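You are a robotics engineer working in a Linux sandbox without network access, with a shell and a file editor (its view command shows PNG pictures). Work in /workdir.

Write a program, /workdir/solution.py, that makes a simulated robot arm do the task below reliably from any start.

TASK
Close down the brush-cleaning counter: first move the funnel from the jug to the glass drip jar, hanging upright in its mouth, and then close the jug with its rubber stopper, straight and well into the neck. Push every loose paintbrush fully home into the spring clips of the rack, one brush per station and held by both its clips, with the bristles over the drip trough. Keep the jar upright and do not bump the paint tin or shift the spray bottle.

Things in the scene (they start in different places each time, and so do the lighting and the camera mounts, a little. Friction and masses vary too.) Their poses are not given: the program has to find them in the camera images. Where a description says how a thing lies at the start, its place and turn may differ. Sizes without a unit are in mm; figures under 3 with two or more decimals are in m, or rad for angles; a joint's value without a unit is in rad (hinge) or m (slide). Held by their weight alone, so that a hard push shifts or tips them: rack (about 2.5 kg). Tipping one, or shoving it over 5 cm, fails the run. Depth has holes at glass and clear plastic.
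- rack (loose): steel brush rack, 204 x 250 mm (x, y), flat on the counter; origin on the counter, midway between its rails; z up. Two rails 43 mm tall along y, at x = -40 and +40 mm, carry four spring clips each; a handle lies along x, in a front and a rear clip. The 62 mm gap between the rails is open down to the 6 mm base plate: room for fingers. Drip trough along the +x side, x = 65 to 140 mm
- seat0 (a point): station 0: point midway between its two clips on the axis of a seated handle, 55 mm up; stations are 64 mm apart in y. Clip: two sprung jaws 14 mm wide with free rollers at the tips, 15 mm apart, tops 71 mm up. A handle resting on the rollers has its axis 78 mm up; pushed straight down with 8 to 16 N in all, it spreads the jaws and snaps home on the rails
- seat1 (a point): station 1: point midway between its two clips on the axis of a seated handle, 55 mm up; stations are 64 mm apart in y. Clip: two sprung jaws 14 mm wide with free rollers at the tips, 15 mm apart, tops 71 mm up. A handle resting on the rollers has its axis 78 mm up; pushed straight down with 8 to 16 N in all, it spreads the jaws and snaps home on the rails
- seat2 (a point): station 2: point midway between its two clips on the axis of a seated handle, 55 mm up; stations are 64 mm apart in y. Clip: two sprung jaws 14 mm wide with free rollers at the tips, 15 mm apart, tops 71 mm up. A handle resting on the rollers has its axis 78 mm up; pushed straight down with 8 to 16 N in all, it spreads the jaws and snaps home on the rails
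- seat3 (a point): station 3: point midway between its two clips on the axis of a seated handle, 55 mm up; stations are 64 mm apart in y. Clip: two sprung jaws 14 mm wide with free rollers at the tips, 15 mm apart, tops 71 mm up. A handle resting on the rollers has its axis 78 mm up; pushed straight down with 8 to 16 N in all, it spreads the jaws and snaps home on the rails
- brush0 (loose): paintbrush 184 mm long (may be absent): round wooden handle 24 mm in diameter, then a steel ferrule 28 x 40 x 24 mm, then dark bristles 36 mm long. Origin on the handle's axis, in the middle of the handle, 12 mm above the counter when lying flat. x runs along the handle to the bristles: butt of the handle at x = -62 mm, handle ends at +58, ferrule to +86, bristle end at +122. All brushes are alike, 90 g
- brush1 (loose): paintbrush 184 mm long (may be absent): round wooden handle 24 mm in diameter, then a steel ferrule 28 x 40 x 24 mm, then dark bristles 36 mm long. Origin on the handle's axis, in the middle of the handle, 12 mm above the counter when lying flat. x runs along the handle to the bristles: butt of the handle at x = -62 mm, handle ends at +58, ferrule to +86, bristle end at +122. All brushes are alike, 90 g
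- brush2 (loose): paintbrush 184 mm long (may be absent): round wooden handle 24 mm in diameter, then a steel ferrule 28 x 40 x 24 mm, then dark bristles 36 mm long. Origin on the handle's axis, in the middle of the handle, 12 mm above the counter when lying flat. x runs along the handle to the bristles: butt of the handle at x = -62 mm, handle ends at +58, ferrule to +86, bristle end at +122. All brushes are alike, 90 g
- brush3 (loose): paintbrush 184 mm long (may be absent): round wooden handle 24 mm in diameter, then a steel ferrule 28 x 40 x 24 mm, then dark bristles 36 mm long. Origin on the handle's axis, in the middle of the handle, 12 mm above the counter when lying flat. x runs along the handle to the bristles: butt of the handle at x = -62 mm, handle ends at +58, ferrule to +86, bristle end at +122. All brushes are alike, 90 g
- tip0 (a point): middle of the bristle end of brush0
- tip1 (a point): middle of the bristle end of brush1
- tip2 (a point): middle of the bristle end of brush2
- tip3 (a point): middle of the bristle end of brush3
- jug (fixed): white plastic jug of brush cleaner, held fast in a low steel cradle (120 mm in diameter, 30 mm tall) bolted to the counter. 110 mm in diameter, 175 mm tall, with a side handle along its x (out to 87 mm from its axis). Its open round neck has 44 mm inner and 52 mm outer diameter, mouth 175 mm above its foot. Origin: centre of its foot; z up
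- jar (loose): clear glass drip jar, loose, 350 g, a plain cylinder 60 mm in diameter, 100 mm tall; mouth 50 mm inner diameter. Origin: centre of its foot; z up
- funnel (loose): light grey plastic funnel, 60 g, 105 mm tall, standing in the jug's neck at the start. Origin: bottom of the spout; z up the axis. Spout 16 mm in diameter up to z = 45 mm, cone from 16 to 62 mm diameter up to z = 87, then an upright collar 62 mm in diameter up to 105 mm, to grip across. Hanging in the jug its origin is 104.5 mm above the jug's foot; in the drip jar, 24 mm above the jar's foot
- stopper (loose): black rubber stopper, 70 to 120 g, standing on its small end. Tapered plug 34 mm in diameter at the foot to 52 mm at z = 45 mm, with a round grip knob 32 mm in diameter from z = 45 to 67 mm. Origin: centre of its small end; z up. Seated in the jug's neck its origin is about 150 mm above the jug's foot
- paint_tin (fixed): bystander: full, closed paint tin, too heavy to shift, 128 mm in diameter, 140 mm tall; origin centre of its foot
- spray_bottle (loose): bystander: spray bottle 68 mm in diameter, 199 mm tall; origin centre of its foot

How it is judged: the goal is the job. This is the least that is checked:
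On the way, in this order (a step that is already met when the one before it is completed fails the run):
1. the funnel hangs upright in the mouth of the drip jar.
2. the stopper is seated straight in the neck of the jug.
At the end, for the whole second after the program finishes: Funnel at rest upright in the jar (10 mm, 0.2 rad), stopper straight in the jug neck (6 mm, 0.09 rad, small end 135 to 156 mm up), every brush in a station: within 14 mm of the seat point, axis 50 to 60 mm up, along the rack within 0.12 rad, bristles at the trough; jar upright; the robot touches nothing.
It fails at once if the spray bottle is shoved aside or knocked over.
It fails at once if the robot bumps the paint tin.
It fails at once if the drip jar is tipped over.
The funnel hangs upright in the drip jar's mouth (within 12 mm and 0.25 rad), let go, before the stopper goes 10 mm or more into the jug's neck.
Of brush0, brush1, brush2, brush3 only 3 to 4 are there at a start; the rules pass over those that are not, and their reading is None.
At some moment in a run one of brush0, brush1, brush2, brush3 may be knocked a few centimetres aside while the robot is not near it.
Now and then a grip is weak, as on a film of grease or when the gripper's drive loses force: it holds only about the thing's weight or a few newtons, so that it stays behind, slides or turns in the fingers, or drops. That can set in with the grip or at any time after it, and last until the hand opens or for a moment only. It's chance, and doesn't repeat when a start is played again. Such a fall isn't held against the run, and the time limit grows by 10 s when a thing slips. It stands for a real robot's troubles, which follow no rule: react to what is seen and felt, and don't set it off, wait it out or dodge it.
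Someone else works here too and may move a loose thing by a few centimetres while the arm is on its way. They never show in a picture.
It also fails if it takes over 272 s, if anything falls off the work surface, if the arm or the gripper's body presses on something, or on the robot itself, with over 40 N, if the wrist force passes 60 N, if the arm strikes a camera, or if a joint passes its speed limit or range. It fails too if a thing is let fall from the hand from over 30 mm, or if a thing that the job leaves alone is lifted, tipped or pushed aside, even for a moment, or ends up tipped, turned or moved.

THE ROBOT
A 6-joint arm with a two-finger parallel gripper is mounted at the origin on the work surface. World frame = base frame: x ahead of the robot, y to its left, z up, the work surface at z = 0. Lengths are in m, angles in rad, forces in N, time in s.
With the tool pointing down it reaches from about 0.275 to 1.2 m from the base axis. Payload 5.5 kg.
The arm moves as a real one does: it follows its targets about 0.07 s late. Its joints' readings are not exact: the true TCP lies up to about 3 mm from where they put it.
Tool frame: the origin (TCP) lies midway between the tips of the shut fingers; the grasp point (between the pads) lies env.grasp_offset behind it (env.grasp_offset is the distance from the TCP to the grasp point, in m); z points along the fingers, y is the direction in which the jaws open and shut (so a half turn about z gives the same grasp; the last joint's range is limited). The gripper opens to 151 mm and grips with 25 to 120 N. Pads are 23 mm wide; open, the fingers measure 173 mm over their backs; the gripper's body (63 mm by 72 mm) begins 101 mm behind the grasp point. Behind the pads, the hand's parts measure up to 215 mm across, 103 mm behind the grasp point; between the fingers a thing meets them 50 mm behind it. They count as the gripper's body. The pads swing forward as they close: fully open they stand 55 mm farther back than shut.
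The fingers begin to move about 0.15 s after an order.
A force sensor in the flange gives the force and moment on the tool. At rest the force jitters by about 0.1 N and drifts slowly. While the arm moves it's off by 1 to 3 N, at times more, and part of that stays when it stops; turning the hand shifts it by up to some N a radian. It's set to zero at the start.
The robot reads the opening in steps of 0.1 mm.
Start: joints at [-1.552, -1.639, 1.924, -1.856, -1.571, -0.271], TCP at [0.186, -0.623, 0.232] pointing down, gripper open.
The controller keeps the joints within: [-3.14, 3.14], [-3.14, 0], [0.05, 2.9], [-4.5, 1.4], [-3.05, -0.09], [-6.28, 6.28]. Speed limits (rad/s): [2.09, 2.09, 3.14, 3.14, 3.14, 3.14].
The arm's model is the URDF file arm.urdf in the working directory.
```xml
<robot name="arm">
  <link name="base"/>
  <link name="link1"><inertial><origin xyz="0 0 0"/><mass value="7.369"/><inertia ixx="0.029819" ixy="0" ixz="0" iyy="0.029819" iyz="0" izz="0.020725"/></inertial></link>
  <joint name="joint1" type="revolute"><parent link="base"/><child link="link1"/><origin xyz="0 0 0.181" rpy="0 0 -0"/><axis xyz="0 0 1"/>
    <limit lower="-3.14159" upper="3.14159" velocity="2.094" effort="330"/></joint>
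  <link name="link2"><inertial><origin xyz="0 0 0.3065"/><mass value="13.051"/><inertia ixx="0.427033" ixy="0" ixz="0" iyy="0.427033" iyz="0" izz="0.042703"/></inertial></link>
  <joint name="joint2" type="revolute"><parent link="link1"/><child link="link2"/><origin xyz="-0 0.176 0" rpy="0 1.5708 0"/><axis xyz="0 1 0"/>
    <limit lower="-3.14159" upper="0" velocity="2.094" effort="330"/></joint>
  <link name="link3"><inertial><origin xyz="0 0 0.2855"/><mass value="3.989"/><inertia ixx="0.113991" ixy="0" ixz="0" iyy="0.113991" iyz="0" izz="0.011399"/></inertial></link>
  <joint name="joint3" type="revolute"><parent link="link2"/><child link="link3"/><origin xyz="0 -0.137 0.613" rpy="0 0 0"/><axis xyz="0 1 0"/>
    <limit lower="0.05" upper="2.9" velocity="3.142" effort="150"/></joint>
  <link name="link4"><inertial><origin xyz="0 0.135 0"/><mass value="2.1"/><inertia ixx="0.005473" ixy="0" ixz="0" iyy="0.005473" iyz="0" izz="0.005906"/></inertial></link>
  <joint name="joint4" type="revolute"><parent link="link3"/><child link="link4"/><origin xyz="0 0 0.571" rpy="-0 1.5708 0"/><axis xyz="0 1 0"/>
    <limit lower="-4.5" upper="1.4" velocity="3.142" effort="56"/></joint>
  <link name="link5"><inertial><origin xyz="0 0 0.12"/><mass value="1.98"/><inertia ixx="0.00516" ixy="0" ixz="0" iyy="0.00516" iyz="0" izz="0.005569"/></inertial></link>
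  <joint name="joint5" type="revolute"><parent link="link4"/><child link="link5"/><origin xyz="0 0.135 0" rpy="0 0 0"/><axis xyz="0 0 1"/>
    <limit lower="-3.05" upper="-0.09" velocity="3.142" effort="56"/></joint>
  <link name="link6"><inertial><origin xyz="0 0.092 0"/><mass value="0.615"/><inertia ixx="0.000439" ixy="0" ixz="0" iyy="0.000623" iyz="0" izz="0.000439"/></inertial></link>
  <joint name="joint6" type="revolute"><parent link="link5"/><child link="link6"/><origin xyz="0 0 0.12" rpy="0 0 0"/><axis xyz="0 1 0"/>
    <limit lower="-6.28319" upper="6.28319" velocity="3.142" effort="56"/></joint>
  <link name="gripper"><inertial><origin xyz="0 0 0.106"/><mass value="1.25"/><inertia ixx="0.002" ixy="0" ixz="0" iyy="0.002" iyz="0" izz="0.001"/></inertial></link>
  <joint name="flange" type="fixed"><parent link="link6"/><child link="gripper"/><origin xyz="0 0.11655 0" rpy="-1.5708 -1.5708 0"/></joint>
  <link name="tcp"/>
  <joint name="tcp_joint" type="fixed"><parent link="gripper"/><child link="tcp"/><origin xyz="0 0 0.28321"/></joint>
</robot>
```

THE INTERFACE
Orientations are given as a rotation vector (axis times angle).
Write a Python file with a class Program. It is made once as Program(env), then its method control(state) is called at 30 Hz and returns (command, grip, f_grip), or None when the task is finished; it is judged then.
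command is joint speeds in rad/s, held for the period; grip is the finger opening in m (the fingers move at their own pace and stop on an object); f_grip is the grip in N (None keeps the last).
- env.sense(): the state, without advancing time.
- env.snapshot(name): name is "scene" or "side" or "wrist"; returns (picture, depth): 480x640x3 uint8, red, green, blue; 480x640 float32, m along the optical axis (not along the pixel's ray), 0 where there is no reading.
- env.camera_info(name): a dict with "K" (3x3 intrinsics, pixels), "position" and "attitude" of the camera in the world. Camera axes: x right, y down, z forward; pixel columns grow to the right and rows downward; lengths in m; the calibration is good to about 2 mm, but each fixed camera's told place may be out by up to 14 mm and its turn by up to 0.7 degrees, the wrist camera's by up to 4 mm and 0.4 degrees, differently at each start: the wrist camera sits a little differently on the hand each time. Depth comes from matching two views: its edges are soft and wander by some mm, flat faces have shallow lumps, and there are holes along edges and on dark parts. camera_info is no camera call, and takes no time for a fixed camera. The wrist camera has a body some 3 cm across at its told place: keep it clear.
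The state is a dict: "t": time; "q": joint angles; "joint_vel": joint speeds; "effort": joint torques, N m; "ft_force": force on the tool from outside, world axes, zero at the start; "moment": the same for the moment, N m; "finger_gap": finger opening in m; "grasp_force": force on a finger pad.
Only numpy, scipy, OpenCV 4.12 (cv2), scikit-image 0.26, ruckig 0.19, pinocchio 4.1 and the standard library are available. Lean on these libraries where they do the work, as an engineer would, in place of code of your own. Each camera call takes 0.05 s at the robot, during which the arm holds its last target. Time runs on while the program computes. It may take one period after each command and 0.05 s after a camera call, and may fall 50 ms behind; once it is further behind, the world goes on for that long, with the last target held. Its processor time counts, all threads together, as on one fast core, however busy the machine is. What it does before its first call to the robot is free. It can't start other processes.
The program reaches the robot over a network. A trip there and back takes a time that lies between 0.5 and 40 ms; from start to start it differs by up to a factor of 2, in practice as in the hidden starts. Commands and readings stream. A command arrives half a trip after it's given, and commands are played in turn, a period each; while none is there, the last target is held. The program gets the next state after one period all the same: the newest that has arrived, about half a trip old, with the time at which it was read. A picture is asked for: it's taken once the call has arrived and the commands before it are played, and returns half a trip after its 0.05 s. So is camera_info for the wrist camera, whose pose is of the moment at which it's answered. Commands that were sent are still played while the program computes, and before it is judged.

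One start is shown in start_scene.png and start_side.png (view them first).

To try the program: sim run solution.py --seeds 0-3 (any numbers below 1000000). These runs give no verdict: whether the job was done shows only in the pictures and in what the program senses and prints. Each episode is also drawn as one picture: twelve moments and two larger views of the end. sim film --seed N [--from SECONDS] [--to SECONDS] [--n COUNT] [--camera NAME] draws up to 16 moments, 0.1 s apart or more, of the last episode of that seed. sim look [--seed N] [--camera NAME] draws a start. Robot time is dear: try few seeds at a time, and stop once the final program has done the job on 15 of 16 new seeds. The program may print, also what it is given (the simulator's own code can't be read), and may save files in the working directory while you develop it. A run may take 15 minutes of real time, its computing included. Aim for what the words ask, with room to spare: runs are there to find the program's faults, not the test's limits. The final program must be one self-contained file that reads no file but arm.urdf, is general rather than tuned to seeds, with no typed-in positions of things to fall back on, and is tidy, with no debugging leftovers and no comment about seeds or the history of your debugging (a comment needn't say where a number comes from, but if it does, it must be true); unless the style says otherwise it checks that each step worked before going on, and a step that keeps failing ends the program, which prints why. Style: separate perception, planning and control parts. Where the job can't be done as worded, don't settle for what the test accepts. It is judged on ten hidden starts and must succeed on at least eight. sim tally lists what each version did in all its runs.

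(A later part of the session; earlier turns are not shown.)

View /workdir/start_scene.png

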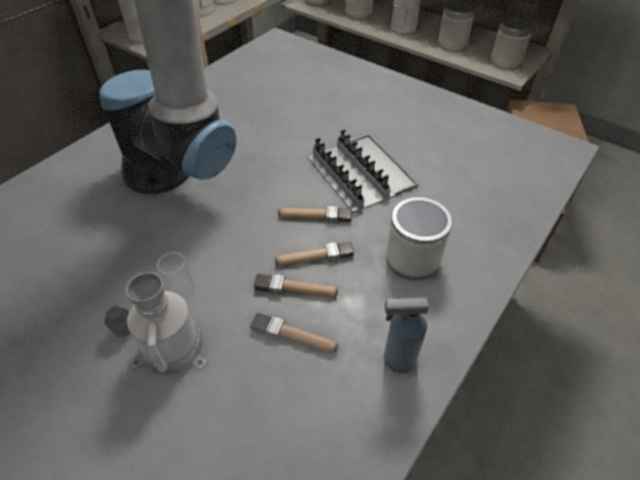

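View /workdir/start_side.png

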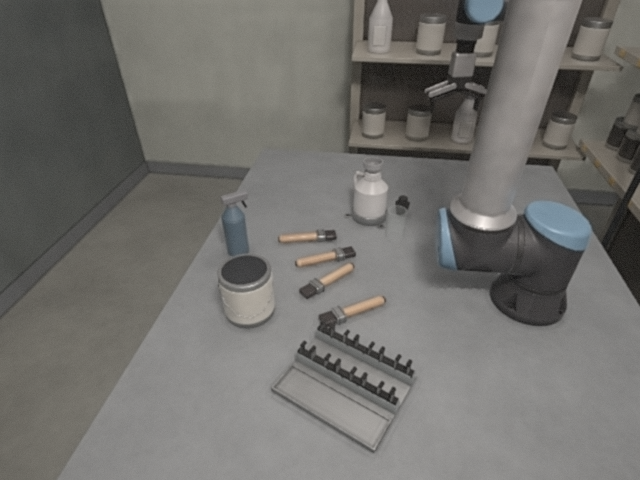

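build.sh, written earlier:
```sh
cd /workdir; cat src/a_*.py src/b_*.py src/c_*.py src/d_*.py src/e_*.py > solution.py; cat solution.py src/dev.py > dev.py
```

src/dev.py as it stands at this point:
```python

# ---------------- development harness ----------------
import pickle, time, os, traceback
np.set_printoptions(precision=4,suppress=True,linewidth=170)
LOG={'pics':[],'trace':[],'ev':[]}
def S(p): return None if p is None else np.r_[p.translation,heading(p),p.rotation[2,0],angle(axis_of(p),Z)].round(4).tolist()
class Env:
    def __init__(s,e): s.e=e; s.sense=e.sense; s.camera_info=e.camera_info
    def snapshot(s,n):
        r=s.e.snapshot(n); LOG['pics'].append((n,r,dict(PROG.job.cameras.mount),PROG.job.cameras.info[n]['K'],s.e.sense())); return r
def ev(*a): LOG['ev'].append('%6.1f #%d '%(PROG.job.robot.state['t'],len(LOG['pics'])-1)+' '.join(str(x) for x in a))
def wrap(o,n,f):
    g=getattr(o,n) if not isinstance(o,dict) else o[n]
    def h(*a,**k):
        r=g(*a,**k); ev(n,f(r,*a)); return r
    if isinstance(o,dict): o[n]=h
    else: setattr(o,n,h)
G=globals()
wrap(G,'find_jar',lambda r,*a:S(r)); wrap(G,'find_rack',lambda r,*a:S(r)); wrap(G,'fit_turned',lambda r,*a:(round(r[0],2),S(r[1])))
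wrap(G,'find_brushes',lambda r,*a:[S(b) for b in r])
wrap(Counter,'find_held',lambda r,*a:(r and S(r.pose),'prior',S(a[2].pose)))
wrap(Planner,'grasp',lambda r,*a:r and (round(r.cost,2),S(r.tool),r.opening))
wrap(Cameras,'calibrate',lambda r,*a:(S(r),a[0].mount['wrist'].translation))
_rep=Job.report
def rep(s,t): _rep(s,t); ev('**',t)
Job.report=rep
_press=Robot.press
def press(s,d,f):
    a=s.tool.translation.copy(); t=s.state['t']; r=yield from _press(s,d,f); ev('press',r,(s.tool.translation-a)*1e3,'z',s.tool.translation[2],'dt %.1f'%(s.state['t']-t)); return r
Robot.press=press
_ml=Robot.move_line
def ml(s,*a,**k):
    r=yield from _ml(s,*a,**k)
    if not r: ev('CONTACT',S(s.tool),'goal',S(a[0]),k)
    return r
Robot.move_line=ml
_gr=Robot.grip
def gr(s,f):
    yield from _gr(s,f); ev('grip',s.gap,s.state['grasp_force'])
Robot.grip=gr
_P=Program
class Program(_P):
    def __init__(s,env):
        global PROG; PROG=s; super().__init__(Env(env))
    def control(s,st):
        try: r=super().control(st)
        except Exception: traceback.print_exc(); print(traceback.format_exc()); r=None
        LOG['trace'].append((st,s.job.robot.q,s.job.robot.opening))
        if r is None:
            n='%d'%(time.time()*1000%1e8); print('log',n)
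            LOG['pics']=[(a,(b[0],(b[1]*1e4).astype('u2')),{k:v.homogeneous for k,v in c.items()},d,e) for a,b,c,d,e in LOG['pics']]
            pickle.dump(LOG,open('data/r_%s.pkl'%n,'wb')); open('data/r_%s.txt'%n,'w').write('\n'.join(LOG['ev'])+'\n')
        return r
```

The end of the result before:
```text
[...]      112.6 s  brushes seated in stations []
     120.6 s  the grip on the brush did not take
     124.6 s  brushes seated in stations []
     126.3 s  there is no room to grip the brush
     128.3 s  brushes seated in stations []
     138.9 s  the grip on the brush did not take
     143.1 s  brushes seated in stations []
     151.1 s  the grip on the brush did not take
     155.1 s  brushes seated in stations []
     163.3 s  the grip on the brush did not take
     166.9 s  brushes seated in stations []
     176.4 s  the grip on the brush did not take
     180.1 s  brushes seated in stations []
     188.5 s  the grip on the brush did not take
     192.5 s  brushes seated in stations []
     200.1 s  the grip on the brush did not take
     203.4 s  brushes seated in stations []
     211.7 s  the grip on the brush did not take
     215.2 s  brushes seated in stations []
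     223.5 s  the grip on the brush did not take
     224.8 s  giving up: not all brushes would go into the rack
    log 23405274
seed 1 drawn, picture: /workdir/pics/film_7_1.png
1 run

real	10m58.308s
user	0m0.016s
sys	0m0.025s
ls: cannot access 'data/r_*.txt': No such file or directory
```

```bash
cd /workdir; ls -la data; wc -l solution.py src/*; rm data/r_*; time sim film --seed 1 --from 53 --to 58 --n 12
```

View /workdir/pics/film_7_1.png

```text
total 175740
drwxr-xr-x 2 agent agent     4096 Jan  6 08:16 .
drwxr-xr-x 5 agent agent     4096 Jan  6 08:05 ..
-rw-r--r-- 1 agent agent 21934328 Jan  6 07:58 c_1799222299852.pkl
-rw-r--r-- 1 agent agent  6452849 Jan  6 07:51 p_1799221919858.pkl
-rw-r--r-- 1 agent agent  6452849 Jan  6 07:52 p_1799221920455.pkl
-rw-r--r-- 1 agent agent 67108864 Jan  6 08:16 r_23405274.pkl
-rw-r--r-- 1 agent agent 25996043 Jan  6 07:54 s_1799222051052.pkl
-rw-r--r-- 1 agent agent 25996043 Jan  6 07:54 s_1799222051386.pkl
-rw-r--r-- 1 agent agent 25996043 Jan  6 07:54 s_1799222051895.pkl
  1418 solution.py
   181 src/a_geometry.py
   455 src/b_perception.py
   250 src/c_planning.py
   122 src/d_control.py
    53 src/dev.py
   410 src/e_job.py
  2889 total
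picture: /workdir/pics/part_0_1.png

real	0m1.194s
user	0m0.022s
sys	0m0.013s
```

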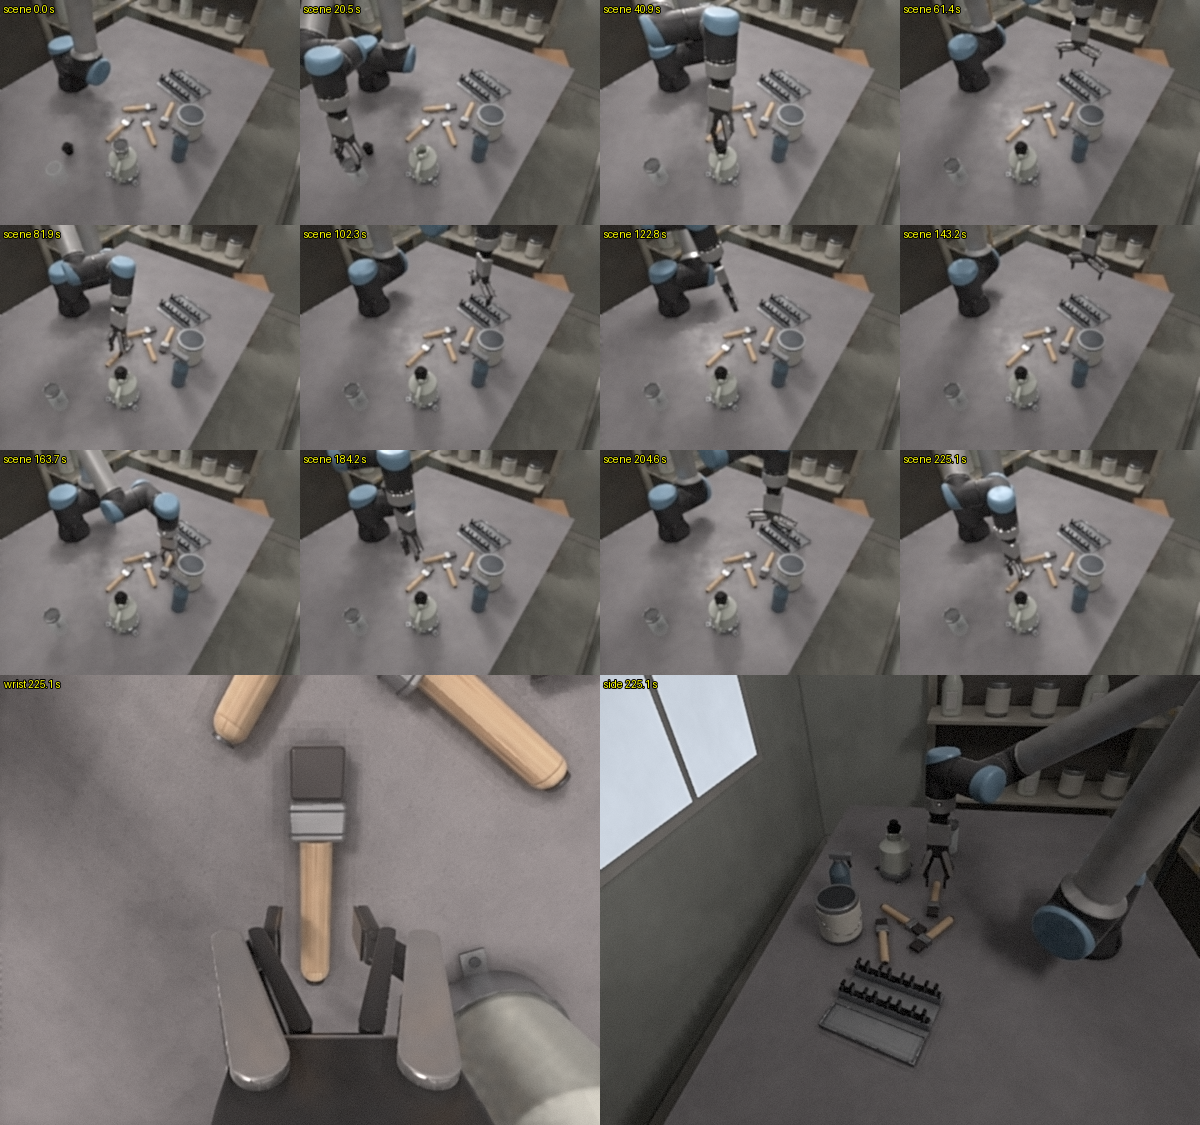

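View /workdir/pics/part_0_1.png

```bash
cd /workdir; sim film --seed 1 --from 220 --to 224 --n 16 --camera wrist
```

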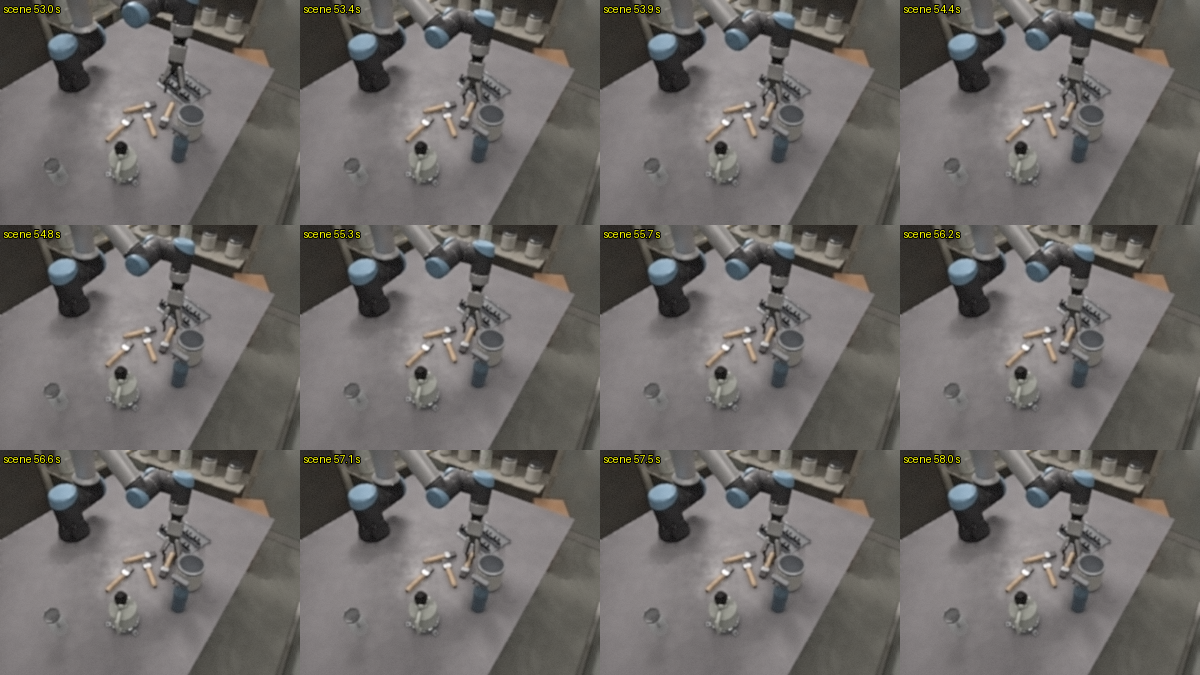

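```text
picture: /workdir/pics/part_1_1.png
```

View /workdir/pics/part_1_1.png

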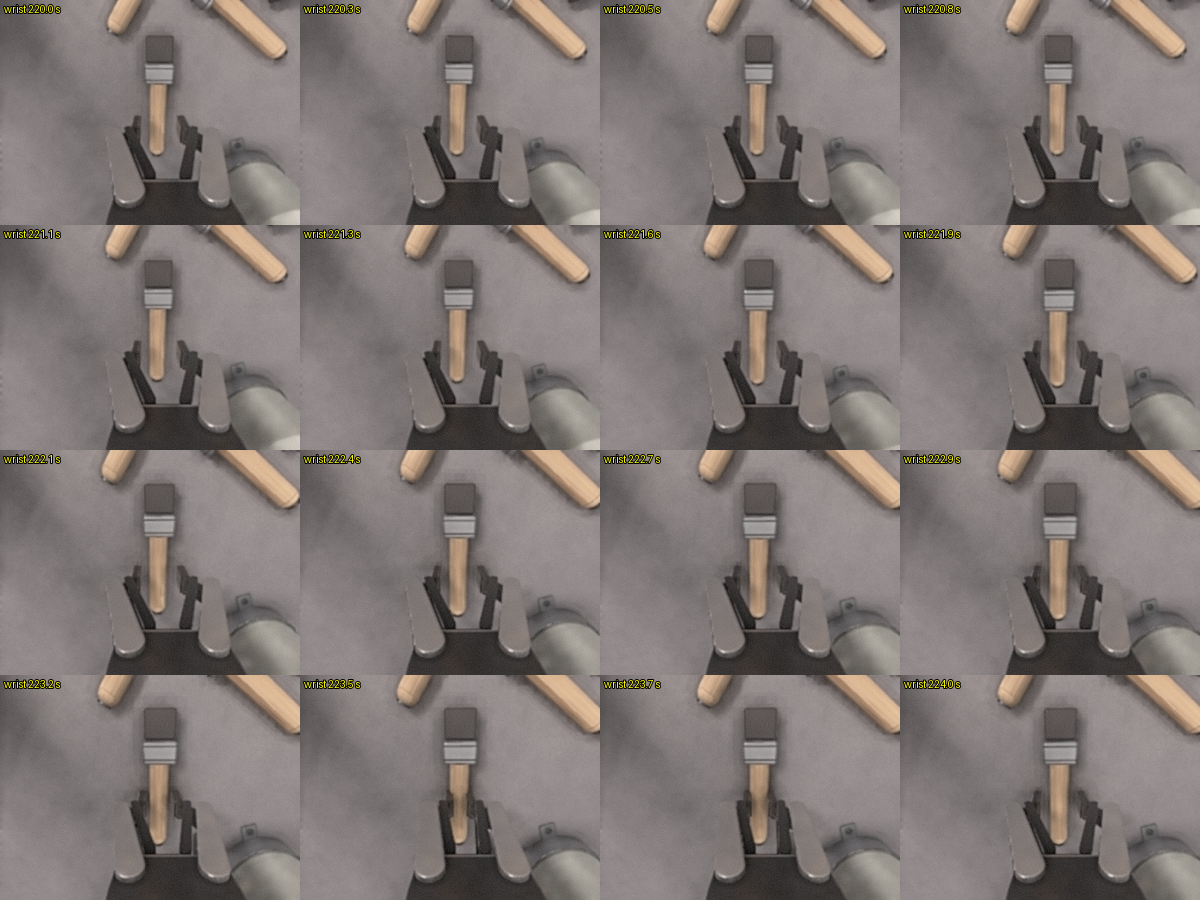

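```bash
cd /workdir; python - <<'E'
p='src/dev.py';s=open(p).read()
a=s.index("            LOG['pics']=[(a")
s=s[:a]+'''            os.makedirs('data/'+n)
            open('data/%s/ev.txt'%n,'w').write('\\n'.join(LOG['ev'])+'\\n'); pickle.dump(LOG['trace'],open('data/%s/trace.pkl'%n,'wb')); print(len(LOG['pics']),'pictures')
            for i,(a,b,c,d,e) in enumerate(LOG['pics']):
                pickle.dump((a,(b[0],(b[1]*1e4).astype('u2')),{k:v.homogeneous for k,v in c.items()},d,e),open('data/%s/%d.pkl'%(n,i),'wb'))
        return r
TMAX=260
'''
s=s.replace("try: r=super().control(st)","try: r=super().control(st) if st['t']<TMAX else None")
open(p,'w').write(s)
E
sh build.sh; cat dev.py - > d2.py <<'E'
TMAX=45
def run(self):
    stopper,n=yield from self.survey()
    yield from self.rack_brushes(n)
Job.run=run
E
time sim run d2.py --seeds 1; cat $(ls -t data/*/ev.txt | head -1)
```

```text
seed 1: ran (46.32 s, 5.27 s of it while the program computed)
  peaks (forces smoothed over 0.04 s; joint_speed as a share of its limit): {'wrist_N': 28.04, 'joint_speed': 0.63}
  printed:
       9.3 s  brushes seated in stations []
      17.0 s  the grip on the brush did not take
      20.2 s  brushes seated in stations []
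      28.6 s  the grip on the brush did not take
      31.9 s  brushes seated in stations []
      33.8 s  there is no room to grip the brush
      35.8 s  brushes seated in stations []
      44.7 s  the grip on the brush did not take
    log 23537425
    25 pictures
seed 1 drawn, picture: /workdir/pics/film_8_1.png
1 run
   0.0 #1 find_jar [0.4351, -0.4642, 0.0, 0.0, 0.0, 0.0]
   0.0 #1 find_rack [0.5529, 0.3033, 0.0, 1.2824, 0.0, 0.0]
   0.0 #1 find_brushes [[0.6184, -0.0657, 0.0126, 2.5117, -0.0085, 0.0085], [0.4638, -0.1528, 0.0103, 1.5727, 0.0422, 0.0422], [0.4361, 0.0238, 0.0113, 0.7898, 0.005, 0.005], [0.5927, 0.1331, 0.0128, -1.3522, 0.0004, 0.0004]]
   0.0 #1 find_brushes [[0.5978, 0.135, 0.0107, -1.3373, 0.0066, 0.0066], [0.4375, 0.0251, 0.0134, 0.7971, -0.0299, 0.0299], [0.6201, -0.0658, 0.0097, 2.495, 0.0083, 0.0083], [0.466, -0.1497, 0.0112, 1.5043, 0.0778, 0.0779]]
   5.6 #3 calibrate ([0.626, -0.2715, 0.0, 0.0, 0.0, 0.0], array([ 0.0949, -0.0121, -0.2236]))
   8.0 #5 find_rack [0.5486, 0.3039, 0.0, 1.2869, 0.0, 0.0]
   9.3 #6 find_rack [0.5487, 0.3042, 0.0, 1.286, 0.0, 0.0]
   9.3 #6 find_brushes [[0.5972, 0.1263, 0.0115, -1.3083, -0.0009, 0.0009], [0.4626, -0.1594, 0.0122, -1.5771, 0.0076, 0.0076]]
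   9.3 #6 ** brushes seated in stations []
   9.3 #8 find_brushes [[0.4598, -0.1462, 0.0105, 1.5589, 0.0526, 0.0526], [0.6131, -0.0602, 0.0131, 2.5248, -0.01, 0.01], [0.4307, 0.031, 0.0105, 0.7963, -0.0134, 0.0134], [0.591, 0.1397, 0.012, -1.3754, 0.0359, 0.0359]]
   9.3 #8 find_brushes [[0.5963, 0.1332, 0.01, -1.3038, 0.0288, 0.0289], [0.4356, 0.0239, 0.0136, 0.7432, 0.0404, 0.0404], [0.6181, -0.0643, 0.0119, 2.4895, -0.0861, 0.0862], [0.4652, -0.1526, 0.0102, 1.5271, 0.0318, 0.0318]]
  10.9 #9 find_brushes [[0.4372, 0.0303, 0.0121, 0.7613, 0.0033, 0.0033], [0.5955, 0.1323, 0.0117, -1.3233, 0.0014, 0.0014], [0.613, -0.0627, 0.0119, 2.52, 0.0079, 0.0079]]
  10.9 #9 grasp (0.5, [0.598, 0.1224, 0.0056, 1.8183, -0.2474, 2.8916], 0.048)
  13.4 #10 find_brushes [[0.5959, 0.1323, 0.0116, -1.331, 0.0032, 0.0032], [0.4376, 0.0298, 0.0119, 0.7621, 0.0044, 0.0044], [0.4621, -0.1473, 0.0116, 1.5411, 0.001, 0.001]]
  13.4 #10 grasp (0.5, [0.5983, 0.1224, 0.0056, 1.8106, -0.2474, 2.8916], 0.048)
  17.0 #10 grip 0.01545 105.58225572109222
  17.0 #10 ** the grip on the brush did not take
  20.2 #11 find_rack [0.5486, 0.3043, 0.0, 1.2863, 0.0, 0.0]
  20.2 #11 find_brushes [[0.5968, 0.1289, 0.0113, -1.321, -0.0052, 0.0052], [0.4612, -0.1524, 0.0088, -1.6022, -0.0666, 0.0666]]
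  20.2 #11 ** brushes seated in stations []
  20.2 #13 find_brushes [[0.6133, -0.0608, 0.0129, 2.517, -0.0009, 0.0009], [0.4608, -0.1482, 0.011, 1.5716, 0.068, 0.068], [0.4313, 0.0303, 0.0105, 0.8107, 0.0358, 0.0358], [0.5915, 0.1421, 0.0123, -1.4202, 0.0221, 0.0221]]
  20.2 #13 find_brushes [[0.5969, 0.133, 0.0102, -1.3577, 0.0221, 0.0221], [0.436, 0.0265, 0.0116, 0.7843, 0.0047, 0.0047], [0.6167, -0.0637, 0.0131, 2.4907, -0.0732, 0.0732], [0.4645, -0.1502, 0.0117, 1.5218, 0.054, 0.0541]]
  22.1 #14 find_brushes [[0.5964, 0.1322, 0.0117, -1.3312, 0.0058, 0.0058], [0.4371, 0.0306, 0.012, 0.7579, 0.0093, 0.0093], [0.6136, -0.0626, 0.0119, 2.5115, -0.0019, 0.0019], [0.4626, -0.148, 0.0117, 1.5425, 0.0012, 0.0012]]
  22.1 #14 grasp (2.7, [0.4645, 0.0565, 0.0056, 0.7579, -0.2474, 2.8916], 0.048)
  25.1 #15 find_brushes [[0.4365, 0.0298, 0.0118, 0.757, 0.0046, 0.0046], [0.6125, -0.0621, 0.0119, 2.5063, 0.0013, 0.0013], [0.597, 0.1304, 0.0123, -1.3417, -0.0102, 0.0102], [0.4602, -0.1835, 0.0115, -1.6144, -0.0135, 0.0135]]
  25.1 #15 grasp (2.7, [0.464, 0.0557, 0.0056, 0.757, -0.2474, 2.8916], 0.048)
  28.6 #15 grip 0.015552999999999999 104.87529695034027
  28.6 #15 ** the grip on the brush did not take
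  31.9 #16 find_rack [0.5483, 0.3039, 0.0, 1.2922, 0.0, 0.0]
  31.9 #16 find_brushes [[0.5948, 0.1318, 0.0117, -1.3377, 0.0029, 0.0029], [0.6593, -0.0968, 0.0096, -0.633, -0.1035, 0.1037], [0.4378, 0.0273, 0.0121, 0.8026, -0.0134, 0.0134], [0.4543, -0.221, 0.0105, -1.7086, -0.0161, 0.0161]]
  31.9 #16 ** brushes seated in stations []
  31.9 #18 find_brushes [[0.4599, -0.1468, 0.0103, 1.5636, 0.0189, 0.0189], [0.6138, -0.0598, 0.0136, 2.4925, -0.0308, 0.0308], [0.4318, 0.0304, 0.0094, 0.8024, -0.0116, 0.0116], [0.5896, 0.1404, 0.0124, -1.3527, -0.0075, 0.0075]]
  31.9 #18 find_brushes [[0.5972, 0.1333, 0.0104, -1.3381, 0.0033, 0.0033], [0.4322, 0.0221, 0.0127, -2.3959, -0.0284, 0.0284], [0.4637, -0.152, 0.0116, 1.4738, 0.0482, 0.0482], [0.6211, -0.0667, 0.009, -0.6273, -0.079, 0.079]]
  33.8 #19 find_brushes [[0.5953, 0.132, 0.0122, -1.32, -0.0023, 0.0023], [0.4361, 0.0307, 0.0121, 0.7602, 0.0049, 0.0049], [0.6125, -0.0617, 0.012, 2.5066, -0.0007, 0.0007], [0.4607, -0.1481, 0.0118, 1.5325, 0.0064, 0.0064]]
  33.8 #19 grasp None
  33.8 #19 ** there is no room to grip the brush
  35.8 #20 find_rack [0.5484, 0.3039, 0.0, 1.2918, 0.0, 0.0]
  35.8 #20 find_brushes [[0.5949, 0.1321, 0.0116, -1.3273, -0.0001, 0.0001], [0.6546, -0.0925, 0.0104, -0.608, -0.0833, 0.0834], [0.4374, 0.0273, 0.0123, 0.8106, -0.0148, 0.0148], [0.4556, -0.2099, 0.0101, -1.7276, -0.0379, 0.0379]]
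  35.8 #20 ** brushes seated in stations []
  35.8 #22 find_brushes [[0.6144, -0.0599, 0.013, 2.5252, -0.0151, 0.0151], [0.4588, -0.146, 0.0104, 1.5479, 0.0362, 0.0362], [0.432, 0.0296, 0.0095, 0.7694, 0.0123, 0.0123], [0.5896, 0.1402, 0.0128, -1.3177, -0.02, 0.02]]
  35.8 #22 find_brushes [[0.5966, 0.1332, 0.0109, -1.3253, 0.0133, 0.0133], [0.435, 0.0234, 0.0127, -2.3635, -0.018, 0.018], [0.4667, -0.1508, 0.0087, 1.5772, 0.082, 0.0821], [0.6224, -0.0668, 0.0091, -0.6447, -0.0762, 0.0763]]
  37.7 #23 find_brushes [[0.4356, 0.0301, 0.0118, 0.7614, 0.0037, 0.0037], [0.5952, 0.1315, 0.0121, -1.3294, 0.0034, 0.0034], [0.6123, -0.0616, 0.0119, 2.5146, 0.0081, 0.0081], [0.4605, -0.148, 0.0116, 1.5414, 0.0006, 0.0006]]
  37.7 #23 grasp (0.5, [0.6076, -0.0582, 0.0056, 2.5146, -0.2474, 2.8916], 0.048)
  40.9 #24 find_brushes [[0.4625, -0.147, 0.0117, 1.5406, 0.0017, 0.0017], [0.6131, -0.0609, 0.0117, 2.5024, 0.0061, 0.0061], [0.5974, 0.1322, 0.0121, -1.3329, -0.0055, 0.0055]]
  40.9 #24 grasp (0.5, [0.6085, -0.0575, 0.0056, 2.5024, -0.2474, 2.8916], 0.048)
  44.7 #24 grip 0.015243999999999999 105.71689993143082
  44.7 #24 ** the grip on the brush did not take

real	1m42.470s
user	0m0.026s
sys	0m0.005s
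```

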